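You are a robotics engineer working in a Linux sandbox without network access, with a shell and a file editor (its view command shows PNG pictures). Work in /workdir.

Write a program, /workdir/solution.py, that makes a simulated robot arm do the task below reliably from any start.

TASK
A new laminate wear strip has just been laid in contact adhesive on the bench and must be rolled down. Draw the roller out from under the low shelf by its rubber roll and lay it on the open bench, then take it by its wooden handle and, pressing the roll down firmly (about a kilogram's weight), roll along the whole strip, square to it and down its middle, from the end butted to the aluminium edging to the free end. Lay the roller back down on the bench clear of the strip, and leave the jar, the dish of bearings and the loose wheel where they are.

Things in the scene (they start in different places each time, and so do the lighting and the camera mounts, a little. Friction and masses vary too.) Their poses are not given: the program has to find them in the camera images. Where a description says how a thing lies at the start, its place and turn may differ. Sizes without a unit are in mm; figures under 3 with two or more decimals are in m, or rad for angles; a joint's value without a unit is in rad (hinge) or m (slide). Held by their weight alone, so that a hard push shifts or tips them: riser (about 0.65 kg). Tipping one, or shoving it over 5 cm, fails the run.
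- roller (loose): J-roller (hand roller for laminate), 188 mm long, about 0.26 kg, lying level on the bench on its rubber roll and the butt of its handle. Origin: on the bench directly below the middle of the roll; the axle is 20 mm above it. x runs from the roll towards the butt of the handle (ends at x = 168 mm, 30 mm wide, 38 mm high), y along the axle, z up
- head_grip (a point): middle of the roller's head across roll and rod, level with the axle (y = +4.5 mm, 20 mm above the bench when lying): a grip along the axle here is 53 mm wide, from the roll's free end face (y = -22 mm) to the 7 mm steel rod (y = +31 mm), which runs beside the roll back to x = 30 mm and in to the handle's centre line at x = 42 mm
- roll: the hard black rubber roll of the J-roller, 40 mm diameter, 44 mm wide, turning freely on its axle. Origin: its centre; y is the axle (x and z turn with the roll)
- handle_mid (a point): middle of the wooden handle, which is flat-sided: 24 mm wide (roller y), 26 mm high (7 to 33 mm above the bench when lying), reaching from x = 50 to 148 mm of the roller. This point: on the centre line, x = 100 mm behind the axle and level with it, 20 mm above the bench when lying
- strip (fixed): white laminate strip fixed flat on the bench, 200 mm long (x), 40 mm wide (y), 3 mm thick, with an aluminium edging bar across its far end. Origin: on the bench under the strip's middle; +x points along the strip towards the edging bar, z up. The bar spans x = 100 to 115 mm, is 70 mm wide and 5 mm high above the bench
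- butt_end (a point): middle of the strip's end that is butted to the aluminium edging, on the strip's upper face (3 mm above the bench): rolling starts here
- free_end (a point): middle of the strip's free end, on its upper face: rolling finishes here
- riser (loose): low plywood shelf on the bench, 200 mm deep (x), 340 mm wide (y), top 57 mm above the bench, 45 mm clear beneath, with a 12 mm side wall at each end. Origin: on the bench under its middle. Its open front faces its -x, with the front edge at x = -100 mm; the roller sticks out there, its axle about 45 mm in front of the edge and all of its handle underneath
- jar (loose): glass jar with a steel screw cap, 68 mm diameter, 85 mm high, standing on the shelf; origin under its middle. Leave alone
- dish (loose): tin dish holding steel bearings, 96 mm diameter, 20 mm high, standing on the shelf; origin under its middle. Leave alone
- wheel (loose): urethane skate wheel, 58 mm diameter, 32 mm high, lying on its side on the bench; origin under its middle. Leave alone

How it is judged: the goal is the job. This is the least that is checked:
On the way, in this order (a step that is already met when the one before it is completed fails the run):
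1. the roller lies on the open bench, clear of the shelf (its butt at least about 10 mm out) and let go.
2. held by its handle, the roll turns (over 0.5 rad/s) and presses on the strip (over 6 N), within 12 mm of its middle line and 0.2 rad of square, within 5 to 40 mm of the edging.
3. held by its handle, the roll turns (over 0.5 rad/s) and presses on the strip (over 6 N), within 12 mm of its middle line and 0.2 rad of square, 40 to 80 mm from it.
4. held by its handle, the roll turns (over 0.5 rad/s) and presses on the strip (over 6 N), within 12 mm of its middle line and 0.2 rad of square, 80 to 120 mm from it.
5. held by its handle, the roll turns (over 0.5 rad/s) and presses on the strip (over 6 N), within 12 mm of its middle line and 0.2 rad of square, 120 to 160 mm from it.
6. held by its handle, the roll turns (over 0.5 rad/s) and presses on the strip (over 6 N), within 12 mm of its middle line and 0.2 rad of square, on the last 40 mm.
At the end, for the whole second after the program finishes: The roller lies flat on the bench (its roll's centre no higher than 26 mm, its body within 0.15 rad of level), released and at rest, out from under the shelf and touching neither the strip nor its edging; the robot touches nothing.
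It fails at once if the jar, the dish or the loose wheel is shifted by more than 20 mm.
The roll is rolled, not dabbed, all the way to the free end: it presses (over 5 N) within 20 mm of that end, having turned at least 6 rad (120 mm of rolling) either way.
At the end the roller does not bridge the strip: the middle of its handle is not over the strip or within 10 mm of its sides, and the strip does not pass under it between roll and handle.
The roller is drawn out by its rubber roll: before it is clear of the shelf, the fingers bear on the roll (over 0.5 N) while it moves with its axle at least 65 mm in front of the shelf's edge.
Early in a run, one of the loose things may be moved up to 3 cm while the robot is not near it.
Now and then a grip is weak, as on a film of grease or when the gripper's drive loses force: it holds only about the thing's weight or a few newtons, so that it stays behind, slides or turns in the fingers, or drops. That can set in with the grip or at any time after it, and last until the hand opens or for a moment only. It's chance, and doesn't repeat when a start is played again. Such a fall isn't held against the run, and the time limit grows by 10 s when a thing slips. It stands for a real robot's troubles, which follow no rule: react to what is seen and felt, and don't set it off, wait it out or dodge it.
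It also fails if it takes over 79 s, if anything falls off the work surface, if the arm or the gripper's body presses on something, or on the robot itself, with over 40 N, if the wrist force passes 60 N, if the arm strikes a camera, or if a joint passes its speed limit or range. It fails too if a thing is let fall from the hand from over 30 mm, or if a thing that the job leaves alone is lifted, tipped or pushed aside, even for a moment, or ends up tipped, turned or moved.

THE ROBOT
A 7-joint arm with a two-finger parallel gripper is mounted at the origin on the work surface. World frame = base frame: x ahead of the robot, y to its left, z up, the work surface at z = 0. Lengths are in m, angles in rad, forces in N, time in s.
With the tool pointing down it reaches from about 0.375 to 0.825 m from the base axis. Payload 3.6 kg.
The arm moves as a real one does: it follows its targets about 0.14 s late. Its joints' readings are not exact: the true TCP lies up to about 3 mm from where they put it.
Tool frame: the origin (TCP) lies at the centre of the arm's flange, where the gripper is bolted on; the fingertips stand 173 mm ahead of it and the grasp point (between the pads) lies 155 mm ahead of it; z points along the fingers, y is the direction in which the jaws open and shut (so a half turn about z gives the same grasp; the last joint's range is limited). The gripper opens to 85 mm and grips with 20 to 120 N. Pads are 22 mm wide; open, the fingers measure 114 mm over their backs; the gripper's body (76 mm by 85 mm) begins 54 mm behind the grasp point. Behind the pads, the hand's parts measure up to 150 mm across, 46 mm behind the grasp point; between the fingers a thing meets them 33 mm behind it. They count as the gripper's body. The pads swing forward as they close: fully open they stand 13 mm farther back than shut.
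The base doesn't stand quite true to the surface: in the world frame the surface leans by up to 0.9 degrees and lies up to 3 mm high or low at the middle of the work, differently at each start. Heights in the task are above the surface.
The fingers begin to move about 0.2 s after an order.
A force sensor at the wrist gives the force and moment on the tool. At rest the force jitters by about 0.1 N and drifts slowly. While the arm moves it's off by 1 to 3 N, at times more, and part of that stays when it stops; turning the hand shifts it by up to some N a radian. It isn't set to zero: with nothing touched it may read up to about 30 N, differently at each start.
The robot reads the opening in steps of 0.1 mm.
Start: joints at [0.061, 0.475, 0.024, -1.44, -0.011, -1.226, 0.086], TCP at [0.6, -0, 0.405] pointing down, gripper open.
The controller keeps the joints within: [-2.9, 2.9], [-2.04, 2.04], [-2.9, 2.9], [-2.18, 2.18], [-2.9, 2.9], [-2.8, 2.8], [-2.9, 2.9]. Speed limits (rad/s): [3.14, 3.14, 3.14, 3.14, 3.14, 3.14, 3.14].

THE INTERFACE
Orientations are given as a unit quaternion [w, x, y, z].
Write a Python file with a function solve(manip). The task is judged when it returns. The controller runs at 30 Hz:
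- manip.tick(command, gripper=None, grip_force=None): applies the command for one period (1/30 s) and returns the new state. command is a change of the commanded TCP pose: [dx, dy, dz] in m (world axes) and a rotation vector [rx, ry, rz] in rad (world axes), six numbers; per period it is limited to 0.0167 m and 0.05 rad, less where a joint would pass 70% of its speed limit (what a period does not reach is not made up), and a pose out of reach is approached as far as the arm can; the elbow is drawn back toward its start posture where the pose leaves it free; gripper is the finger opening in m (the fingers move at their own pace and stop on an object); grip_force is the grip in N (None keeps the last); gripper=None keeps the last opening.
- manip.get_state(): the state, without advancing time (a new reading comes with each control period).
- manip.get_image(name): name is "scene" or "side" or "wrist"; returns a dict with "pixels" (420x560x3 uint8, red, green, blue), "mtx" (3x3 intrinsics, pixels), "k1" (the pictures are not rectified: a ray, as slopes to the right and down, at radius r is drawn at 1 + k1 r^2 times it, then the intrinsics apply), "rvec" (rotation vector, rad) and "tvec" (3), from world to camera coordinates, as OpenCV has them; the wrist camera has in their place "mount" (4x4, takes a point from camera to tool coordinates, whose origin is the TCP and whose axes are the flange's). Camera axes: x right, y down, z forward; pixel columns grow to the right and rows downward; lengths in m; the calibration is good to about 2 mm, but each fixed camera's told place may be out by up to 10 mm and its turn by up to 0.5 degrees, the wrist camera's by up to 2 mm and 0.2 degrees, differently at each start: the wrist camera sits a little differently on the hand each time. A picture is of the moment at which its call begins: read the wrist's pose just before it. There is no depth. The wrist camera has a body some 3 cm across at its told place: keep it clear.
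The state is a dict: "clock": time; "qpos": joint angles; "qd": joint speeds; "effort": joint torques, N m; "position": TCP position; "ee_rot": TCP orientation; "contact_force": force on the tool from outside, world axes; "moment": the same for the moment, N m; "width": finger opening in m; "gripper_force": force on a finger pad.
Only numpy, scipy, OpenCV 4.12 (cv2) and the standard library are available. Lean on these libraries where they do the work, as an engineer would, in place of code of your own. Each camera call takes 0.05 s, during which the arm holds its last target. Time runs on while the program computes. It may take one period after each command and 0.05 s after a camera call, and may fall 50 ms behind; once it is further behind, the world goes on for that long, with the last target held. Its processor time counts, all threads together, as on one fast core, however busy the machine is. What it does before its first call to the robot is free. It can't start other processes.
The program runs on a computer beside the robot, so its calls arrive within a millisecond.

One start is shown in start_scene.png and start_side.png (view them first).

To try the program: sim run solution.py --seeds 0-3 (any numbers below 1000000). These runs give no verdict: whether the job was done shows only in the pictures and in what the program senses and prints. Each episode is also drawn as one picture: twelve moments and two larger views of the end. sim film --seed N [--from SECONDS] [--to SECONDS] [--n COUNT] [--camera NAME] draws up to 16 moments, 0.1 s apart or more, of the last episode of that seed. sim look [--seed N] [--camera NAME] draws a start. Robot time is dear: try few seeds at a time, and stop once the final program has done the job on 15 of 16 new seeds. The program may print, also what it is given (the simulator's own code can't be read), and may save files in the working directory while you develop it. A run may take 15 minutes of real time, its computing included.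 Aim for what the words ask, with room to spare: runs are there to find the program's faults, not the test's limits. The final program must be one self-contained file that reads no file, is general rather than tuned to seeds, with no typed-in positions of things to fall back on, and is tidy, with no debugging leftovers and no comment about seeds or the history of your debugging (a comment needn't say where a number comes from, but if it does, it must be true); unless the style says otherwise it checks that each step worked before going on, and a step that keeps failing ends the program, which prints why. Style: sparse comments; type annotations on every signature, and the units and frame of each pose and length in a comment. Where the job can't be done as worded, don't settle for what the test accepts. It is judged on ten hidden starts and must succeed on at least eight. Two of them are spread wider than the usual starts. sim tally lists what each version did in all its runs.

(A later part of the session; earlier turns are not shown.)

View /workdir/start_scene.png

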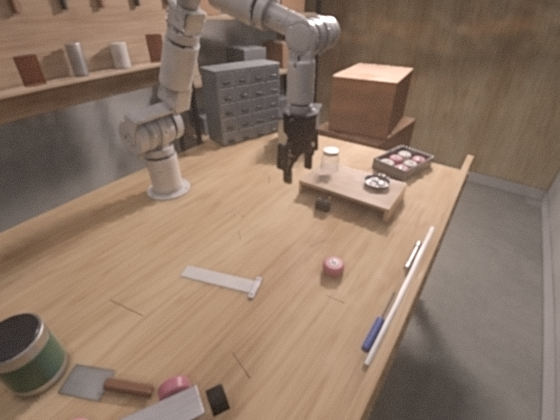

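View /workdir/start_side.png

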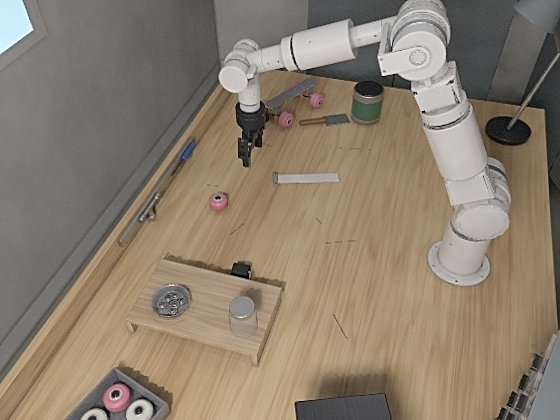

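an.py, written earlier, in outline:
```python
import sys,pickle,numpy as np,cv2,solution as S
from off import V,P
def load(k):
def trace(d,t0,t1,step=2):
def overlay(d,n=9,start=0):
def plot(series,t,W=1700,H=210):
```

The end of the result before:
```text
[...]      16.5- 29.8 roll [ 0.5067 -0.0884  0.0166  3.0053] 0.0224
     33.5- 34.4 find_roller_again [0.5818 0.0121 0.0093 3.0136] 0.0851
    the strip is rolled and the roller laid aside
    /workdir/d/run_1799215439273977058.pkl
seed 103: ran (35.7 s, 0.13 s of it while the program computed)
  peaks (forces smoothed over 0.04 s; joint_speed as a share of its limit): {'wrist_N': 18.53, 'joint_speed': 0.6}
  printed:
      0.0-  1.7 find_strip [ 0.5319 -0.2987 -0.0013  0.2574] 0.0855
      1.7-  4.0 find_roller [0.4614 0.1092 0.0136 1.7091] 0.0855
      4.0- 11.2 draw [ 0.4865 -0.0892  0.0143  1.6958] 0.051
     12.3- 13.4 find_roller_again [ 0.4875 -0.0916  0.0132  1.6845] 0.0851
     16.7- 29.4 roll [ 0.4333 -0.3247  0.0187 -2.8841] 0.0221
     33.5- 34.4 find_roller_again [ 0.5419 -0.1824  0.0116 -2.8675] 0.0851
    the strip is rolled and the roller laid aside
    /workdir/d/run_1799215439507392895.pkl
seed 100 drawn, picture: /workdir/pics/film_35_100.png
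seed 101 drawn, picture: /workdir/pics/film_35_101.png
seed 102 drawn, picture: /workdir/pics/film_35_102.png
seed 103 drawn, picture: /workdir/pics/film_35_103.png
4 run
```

```bash
cd /workdir; cat > audit.py <<'E'
from an import *
import glob,sys
o=[]
for f in sorted(glob.glob('d/run*'))[-int(sys.argv[1]):]:
    d=pickle.load(open(f,'rb')); t,e,g=errs(d); ev=d['ev']
    k=max(i for i,x in enumerate(ev) if x[0]=='roll'); cg=[x[1] for x in ev[k:] if x[0]=='check_grip'][:4]
    F=g('contact_force')[:,2]; i0=np.searchsorted(t,cg[1]); z0=F[i0-5:i0].mean()
    m=(t>cg[2])&(t<cg[3]); j=np.searchsorted(t,cg[3]+.45); z1=F[j:j+6].mean()
    fi=[x for x in d['fits'] if abs(d['ims'][x[0]][1]['clock']-cg[3])<.06][0]
    inh=np.linalg.inv(V(d['ims'][fi[0]]).tool)@fi[3]
    Ts=[np.linalg.inv(d['strip'])@S.rigid(p,S.Rotation.from_quat(np.roll(q,-1)))@inh for p,q in zip(g('position')[m],g('ee_rot')[m])]
    X=np.array([T[:3,3] for T in Ts])*1000; yw=max(abs(np.arctan2(T[0,1],-T[1,1])) for T in Ts)
    fin=np.linalg.inv(d['strip'])@d['roller']
    print(f[-10:-4],f"F {F[m].min()-z0:.1f}/{np.median(F[m])-z0:.1f}/{F[m].max()-z0:.1f} drift {z1-z0:.1f} x {X[0,0]:.0f}..{X[-1,0]:.0f} |y| {abs(X[:,1]).max():.1f} yaw {yw:.3f} rest y {fin[1,3]:.3f} q4 {abs(g('qpos')[:,3]).max():.2f} q7 {abs(g('qpos')[:,6]).max():.2f}",''.join('-' if x[3] is None else '+' for x in d['fits']))
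    pick=lambda tt:min((x for x in d['ims'] if x[0]=='wrist'),key=lambda x:abs(x[1]['clock']-tt))[2]['pixels'][...,::-1]
    side=[x for x in d['ims'] if x[0]=='wrist'][2][2]['pixels'][...,::-1]
    o.append(np.vstack([cv2.resize(im,None,fx=.55,fy=.55,interpolation=cv2.INTER_AREA) for im in(side,pick(cg[2]),pick(cg[3]),pick(999))]))
cv2.imwrite('m.png',np.hstack(o))
E
python3 audit.py 4
```

View /workdir/m.png

```text
570635 F 8.1/9.8/15.5 drift 0.2 x 90..-98 |y| 1.3 yaw 0.004 rest y 0.110 q4 2.01 q7 1.94 ++++++++++++
977058 F 9.0/9.9/16.2 drift -0.1 x 90..-99 |y| 0.7 yaw 0.010 rest y 0.110 q4 1.82 q7 1.86 ++++++++++++
392895 F 8.4/9.8/14.6 drift 0.1 x 90..-99 |y| 0.5 yaw 0.017 rest y 0.110 q4 1.98 q7 1.62 ++++++++++++
193013 F 9.1/10.1/15.6 drift 0.1 x 90..-99 |y| 0.7 yaw 0.005 rest y 0.110 q4 1.93 q7 1.95 ++++++++++++
```

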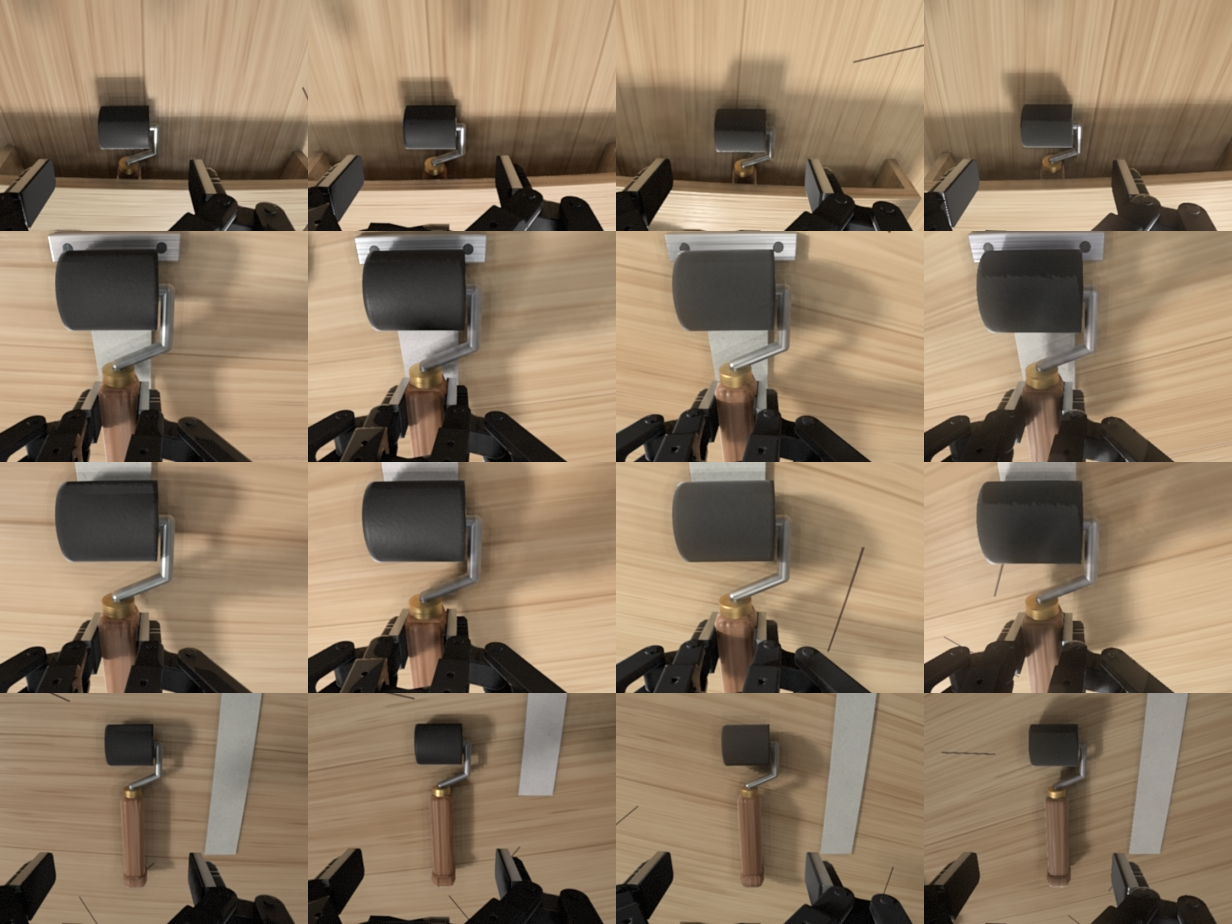

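```bash
cd /workdir; sim run dev_none.py --seeds 104-109 | grep -v "check_grip\|carry\|set_down\|drawn, pic\|find_roller_again"; python3 audit.py 6
```

View /workdir/m.png

```text
seed 104: ran (35.45 s, 0.15 s of it while the program computed)
  peaks (forces smoothed over 0.04 s; joint_speed as a share of its limit): {'wrist_N': 15.8, 'joint_speed': 0.56}
  printed:
      0.0-  1.3 find_strip [ 0.4973 -0.1573  0.0013 -0.2575] 0.0855
      1.3-  3.7 find_roller [0.4584 0.322  0.0191 1.554 ] 0.0855
      3.7- 11.1 draw [0.4526 0.1221 0.0205 1.541 ] 0.051
     16.5- 29.2 roll [ 0.3987 -0.1314  0.0219  2.8841] 0.0221
    the strip is rolled and the roller laid aside
    /workdir/d/run_1799215498176750299.pkl
seed 105: ran (34.63 s, 0.09 s of it while the program computed)
  peaks (forces smoothed over 0.04 s; joint_speed as a share of its limit): {'wrist_N': 16.23, 'joint_speed': 0.62}
  printed:
      0.0-  1.2 find_strip [ 0.5737 -0.1469  0.0044  0.0117] 0.0855
      1.2-  3.4 find_roller [0.5099 0.2634 0.0171 1.6446] 0.0855
      3.4- 10.7 draw [0.5248 0.0639 0.0191 1.6478] 0.051
     16.2- 28.5 roll [ 0.4717 -0.1481  0.0247 -3.1298] 0.0221
    the strip is rolled and the roller laid aside
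    /workdir/d/run_1799215499464372820.pkl
seed 106: ran (36.51 s, 0.14 s of it while the program computed)
  peaks (forces smoothed over 0.04 s; joint_speed as a share of its limit): {'wrist_N': 15.63, 'joint_speed': 0.54}
  printed:
      0.0-  1.6 find_strip [ 0.5031 -0.2672 -0.0012 -0.021 ] 0.0855
      1.6-  4.4 find_roller [0.5506 0.3357 0.0171 1.3387] 0.0855
      4.4- 11.9 draw [0.5038 0.1412 0.0201 1.3331] 0.051
     17.4- 30.4 roll [ 0.4011 -0.265   0.0188  3.1206] 0.0221
    the strip is rolled and the roller laid aside
    /workdir/d/run_1799215498864955031.pkl
seed 107: ran (36.34 s, 0.14 s of it while the program computed)
  peaks (forces smoothed over 0.04 s; joint_speed as a share of its limit): {'wrist_N': 15.99, 'joint_speed': 0.62}
  printed:
      0.0-  1.7 find_strip [ 0.5198 -0.314   0.0025  0.1711] 0.0855
      1.7-  4.3 find_roller [0.4609 0.2306 0.0146 1.6889] 0.0855
      4.3- 11.5 draw [0.486  0.0322 0.0145 1.6964] 0.0512
     17.1- 29.8 roll [ 0.4193 -0.3313  0.0228 -2.9705] 0.0223
    the strip is rolled and the roller laid aside
    /workdir/d/run_1799215498851131151.pkl
seed 108: ran (35.68 s, 0.08 s of it while the program computed)
  peaks (forces smoothed over 0.04 s; joint_speed as a share of its limit): {'wrist_N': 13.2, 'joint_speed': 0.56}
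  printed:
      0.0-  1.6 find_strip [ 0.462  -0.2765  0.001  -0.1003] 0.0855
      1.6-  4.0 find_roller [0.6019 0.2272 0.0196 1.7413] 0.0855
      4.0- 11.6 draw [0.6358 0.03   0.0213 1.7436] 0.051
     17.1- 29.6 roll [ 0.3606 -0.2663  0.02    3.0412] 0.0223
    the strip is rolled and the roller laid aside
    /workdir/d/run_1799215525846590320.pkl
seed 109: ran (34.5 s, 0.1 s of it while the program computed)
  peaks (forces smoothed over 0.04 s; joint_speed as a share of its limit): {'wrist_N': 16.34, 'joint_speed': 0.55}
  printed:
      0.0-  1.4 find_strip [ 0.5477 -0.2259  0.0073 -0.1139] 0.0855
      1.4-  3.7 find_roller [0.3919 0.2278 0.0146 1.5684] 0.0855
      3.7- 10.6 draw [0.4744 0.0285 0.0148 2.0805] 0.051
     16.1- 28.2 roll [ 0.4464 -0.2143  0.0268  3.0277] 0.0221
    the strip is rolled and the roller laid aside
    /workdir/d/run_1799215525595026820.pkl
6 run
750299 F 9.2/10.1/15.7 drift 0.1 x 90..-99 |y| 0.8 yaw 0.001 rest y 0.109 q4 2.05 q7 2.12 ++++++++++++
131151 F 7.9/10.1/14.9 drift 0.4 x 90..-97 |y| 1.2 yaw 0.013 rest y 0.111 q4 1.96 q7 1.93 ++++++++++++
955031 F 8.0/9.9/15.0 drift -0.1 x 90..-99 |y| 0.6 yaw 0.008 rest y 0.110 q4 1.95 q7 2.15 ++++++++++++
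372820 F 8.8/10.1/15.9 drift 0.6 x 90..-98 |y| 0.2 yaw 0.015 rest y 0.110 q4 1.88 q7 1.89 ++++++++++++
026820 F 8.9/10.0/16.2 drift 0.5 x 90..-99 |y| 0.3 yaw 0.011 rest y 0.109 q4 2.08 q7 1.95 ++++++++++++
590320 F 8.4/9.8/15.6 drift 0.3 x 90..-99 |y| 0.9 yaw 0.002 rest y 0.109 q4 1.96 q7 1.94 ++++++++++++
```

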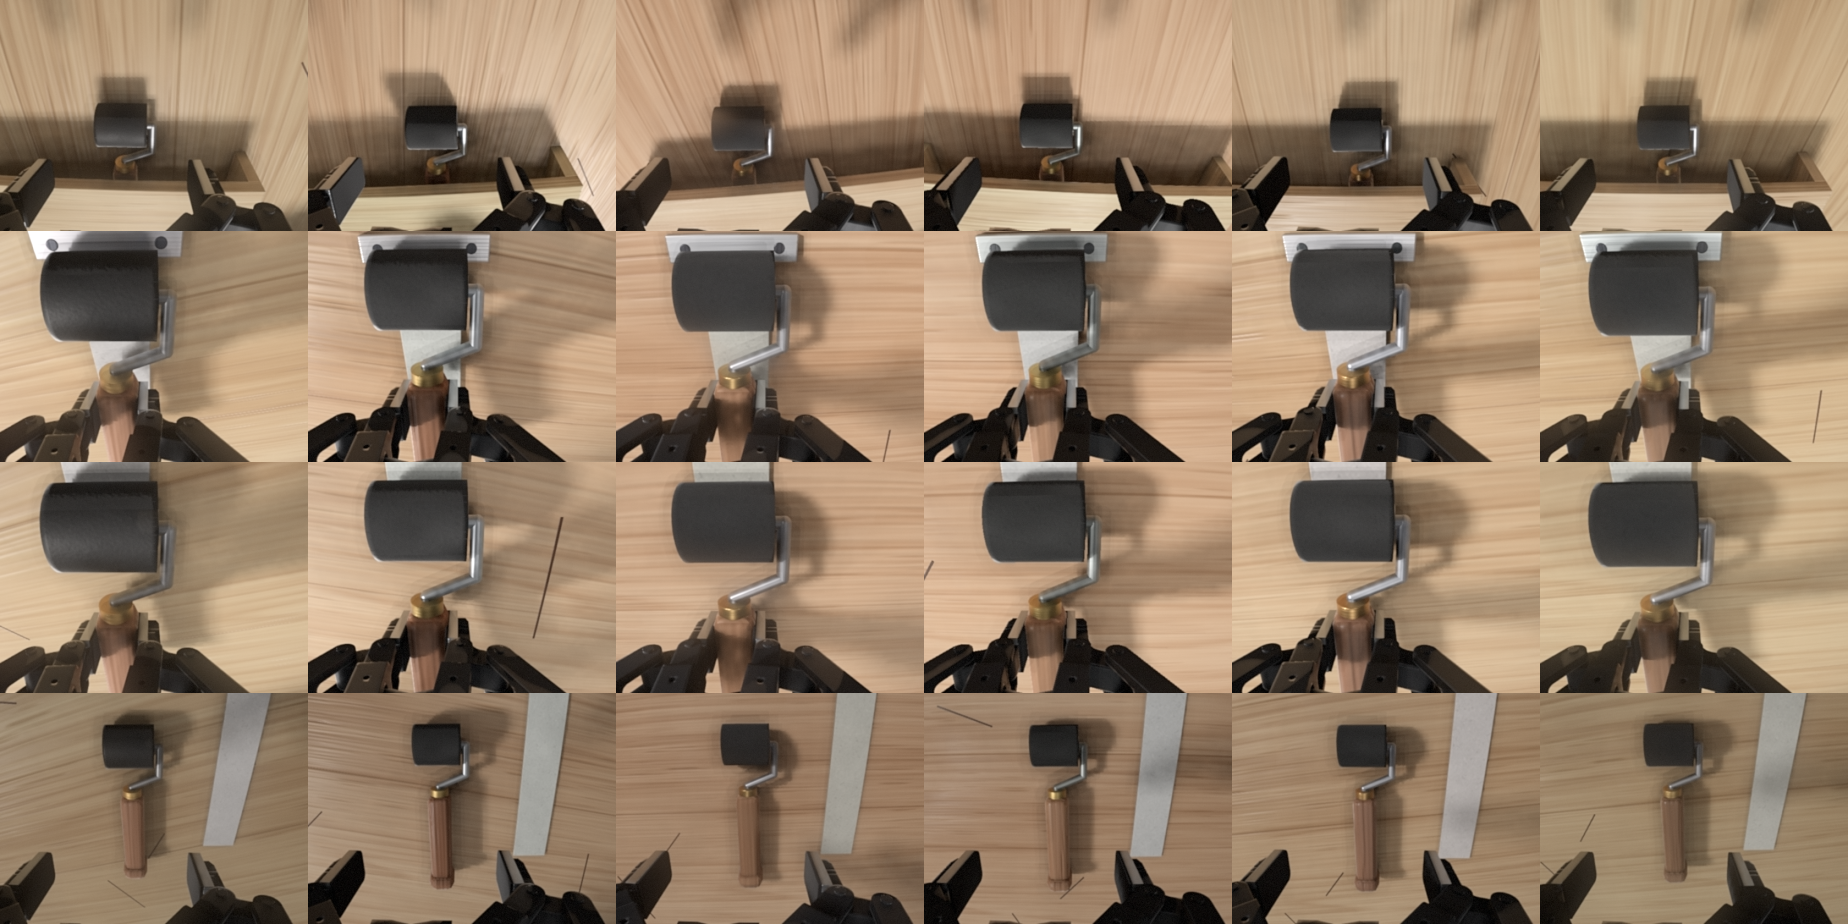

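```bash
cd /workdir; sim run solution.py --seeds 110-115; sim tally; python3 - <<'E'
from an import *
import glob
o=[]
for f in sorted(glob.glob('d/run*'))[-10:]:
    d=pickle.load(open(f,'rb')); s=[x[2]['pixels'].astype('f4') for x in d['ims'] if x[0]=='side']
    a,b=s[0].mean(2),s[-1].mean(2); b*=np.median(a)/np.median(b)
    o.append(np.clip(np.dstack([a,b,b]),0,255).astype('u1')[140:400,90:420])
cv2.imwrite('m.png',np.vstack([np.hstack(o[:5]),np.hstack(o[5:])]))
ims=[cv2.imread(sorted(glob.glob(f'pics/film_*_{k}.png'))[-1]) for k in range(110,116)]
ims=[cv2.resize(np.vstack([np.hstack([i[:225,:300],i[450:675,900:],i[225:450,:300],i[225:450,900:]]),i[675:]]),None,fx=.7,fy=.7,interpolation=cv2.INTER_AREA) for i in ims]
cv2.imwrite('m2.png',np.vstack([np.hstack(ims[i:i+2]) for i in (0,2,4)]))
E
```

View /workdir/m.png

View /workdir/m2.png

```text
seed 110: ran (34.88 s, 0.15 s of it while the program computed)
  peaks (forces smoothed over 0.04 s; joint_speed as a share of its limit): {'wrist_N': 16.06, 'joint_speed': 0.63}
  printed:
    the strip is rolled and the roller laid aside
seed 111: ran (35.95 s, 0.15 s of it while the program computed)
  peaks (forces smoothed over 0.04 s; joint_speed as a share of its limit): {'wrist_N': 14.45, 'joint_speed': 0.63}
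  printed:
    the strip is rolled and the roller laid aside
seed 112: ran (35.3 s, 0.1 s of it while the program computed)
  peaks (forces smoothed over 0.04 s; joint_speed as a share of its limit): {'wrist_N': 18.26, 'joint_speed': 0.54}
  printed:
    the strip is rolled and the roller laid aside
seed 113: ran (36.74 s, 0.14 s of it while the program computed)
  peaks (forces smoothed over 0.04 s; joint_speed as a share of its limit): {'wrist_N': 16.16, 'joint_speed': 0.56}
  printed:
    the strip is rolled and the roller laid aside
seed 114: ran (35.93 s, 0.09 s of it while the program computed)
  peaks (forces smoothed over 0.04 s; joint_speed as a share of its limit): {'wrist_N': 16.71, 'joint_speed': 0.64}
  printed:
    the strip is rolled and the roller laid aside
seed 115: ran (41.9 s, 0.08 s of it while the program computed)
  peaks (forces smoothed over 0.04 s; joint_speed as a share of its limit): {'wrist_N': 17.15, 'joint_speed': 0.54}
  printed:
    rolling: the roller has shifted in the hand
    the strip is rolled and the roller laid aside
seed 110 drawn, picture: /workdir/pics/film_47_110.png
seed 111 drawn, picture: /workdir/pics/film_47_111.png
seed 112 drawn, picture: /workdir/pics/film_47_112.png
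seed 113 drawn, picture: /workdir/pics/film_47_113.png
seed 114 drawn, picture: /workdir/pics/film_47_114.png
seed 115 drawn, picture: /workdir/pics/film_47_115.png
6 run
version 1, cap.py: 3 runs, on seeds 0-2; peak wrist force 1 N, highest fall 0 mm, largest shift of a thing to be left alone 0 mm
version 2, cap0.py: 16 runs, on seeds 3-18; peak wrist force 0 N, highest fall 0 mm, largest shift of a thing to be left alone 0 mm
version 3, dev.py: 2 runs, on seeds 0-1; peak wrist force 18 N, highest fall 0 mm, largest shift of a thing to be left alone 0 mm
version 4, dev.py: 2 runs, on seeds 0-1; peak wrist force 16 N, highest fall 0 mm, largest shift of a thing to be left alone 0 mm
version 5, dev.py: 3 runs, on seeds 1-3; peak wrist force 19 N, highest fall 1 mm, largest shift of a thing to be left alone 0 mm
version 6, dev_ends.py: 1 runs, on seeds 4; peak wrist force 16 N, highest fall 0 mm, largest shift of a thing to be left alone 0 mm
version 7, dev_faultA.py: 1 runs, on seeds 5; peak wrist force 17 N, highest fall 2 mm, largest shift of a thing to be left alone 0 mm
version 8, dev_faultB.py: 1 runs, on seeds 6; peak wrist force 14 N, highest fall 16 mm, largest shift of a thing to be left alone 0 mm
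version 9, dev_faultA.py: 1 runs, on seeds 7; peak wrist force 15 N, highest fall 0 mm, largest shift of a thing to be left alone 0 mm
version 10, dev_faultC.py: 1 runs, on seeds 8; peak wrist force 17 N, highest fall 0 mm, largest shift of a thing to be left alone 0 mm
version 11, dev_none.py: 10 runs, on seeds 100-109; peak wrist force 21 N, highest fall 0 mm, largest shift of a thing to be left alone 0 mm
version 12, solution.py as it stands: 6 runs, on seeds 110-115; peak wrist force 18 N, highest fall 0 mm, largest shift of a thing to be left alone 0 mm
```

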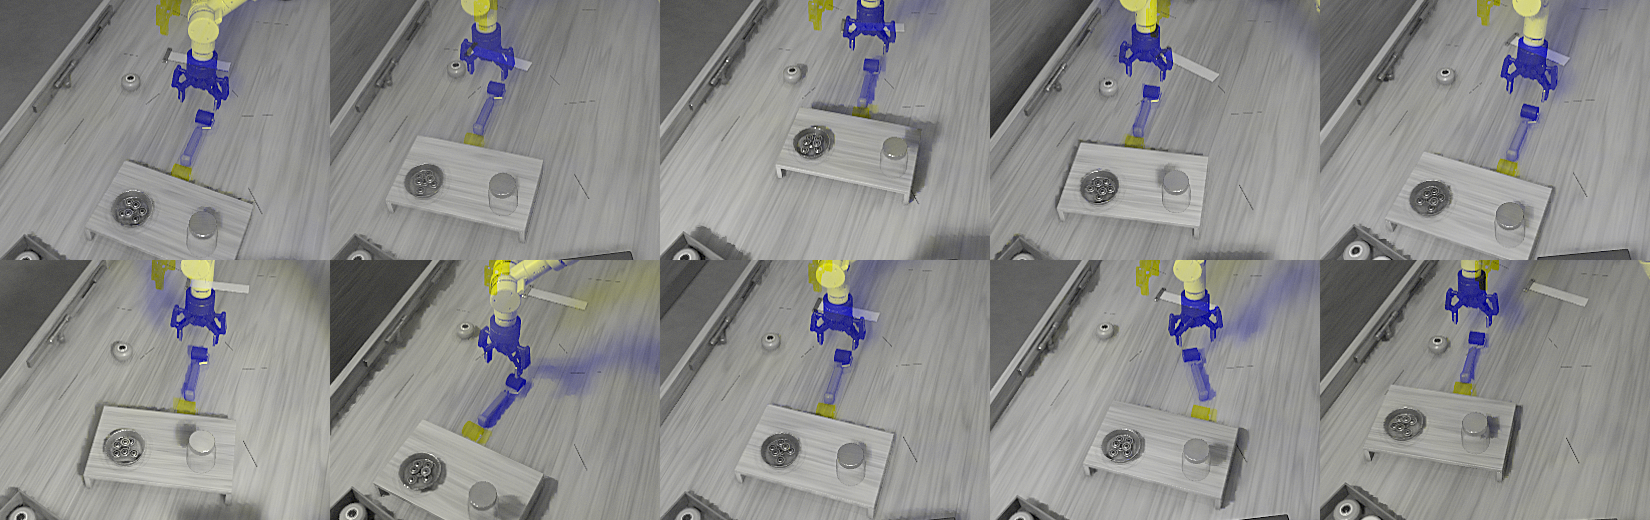

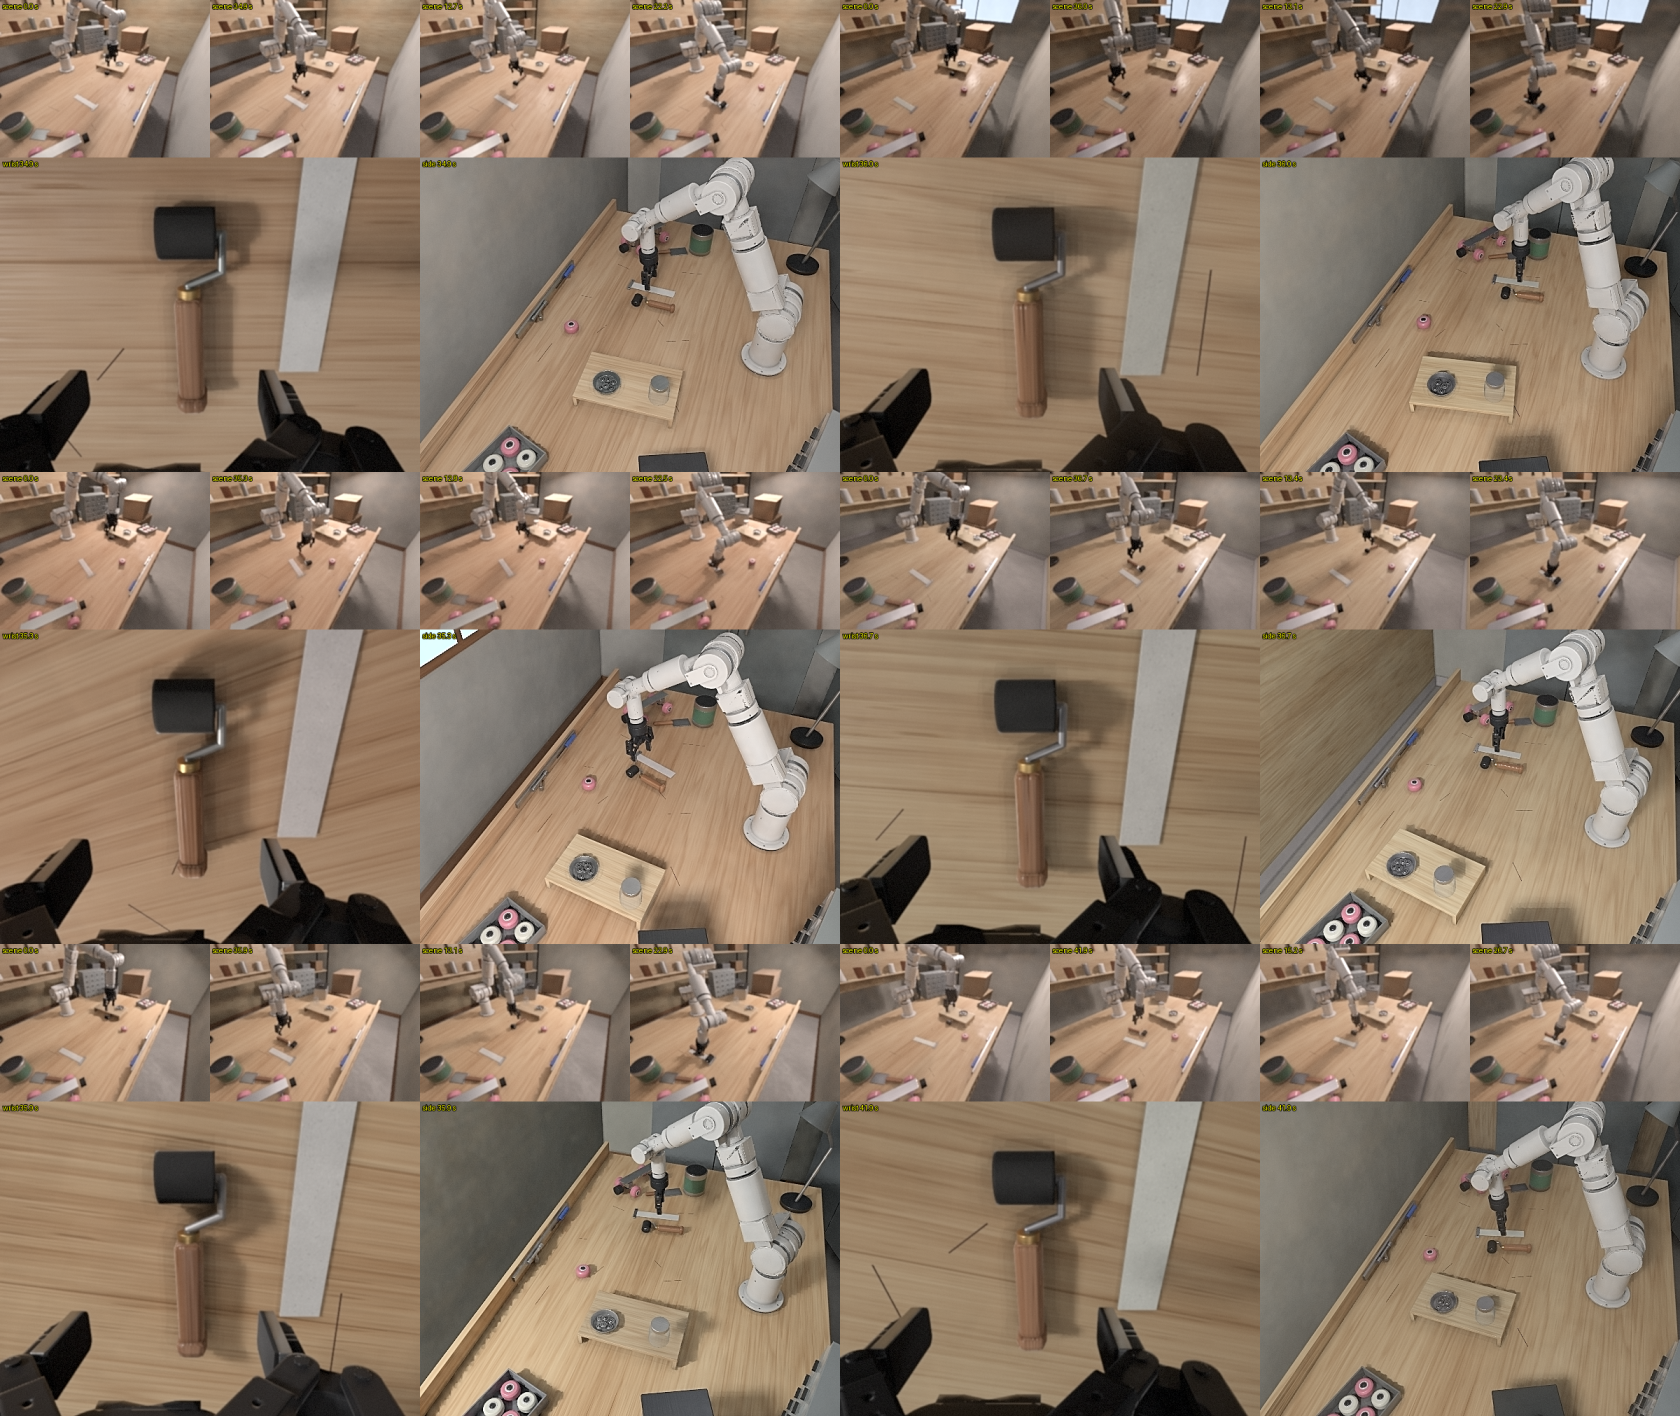

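```bash
cd /workdir; sim film --seed 115 --from 15.5 --to 23 --n 12 --camera wrist; python3 - <<'E'
import ast
s=open('solution.py').read(); t=ast.parse(s)
print([f.name for f in ast.walk(t) if isinstance(f,ast.FunctionDef) and (f.returns is None or any(a.annotation is None and a.arg!='self' for a in f.args.args))], max(map(len,s.splitlines())), len(s.splitlines()), 'seed' in s, 'open(' in s)
print([n.targets[0].id for n in t.body if isinstance(n,ast.Assign) and s.count(n.targets[0].id)<2])
E
cp "$(ls -t pics/*.png | head -1)" m.png
```

View /workdir/m.png

```text
picture: /workdir/pics/part_0_115.png
[] 100 822 False False
[]
```

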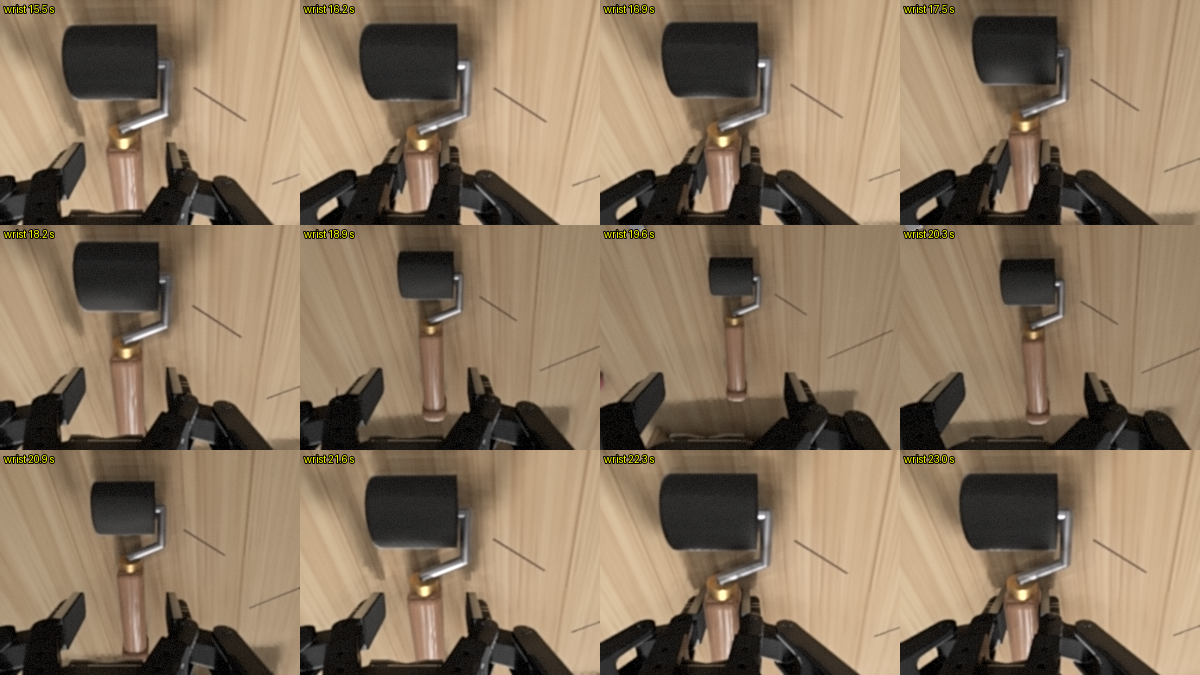

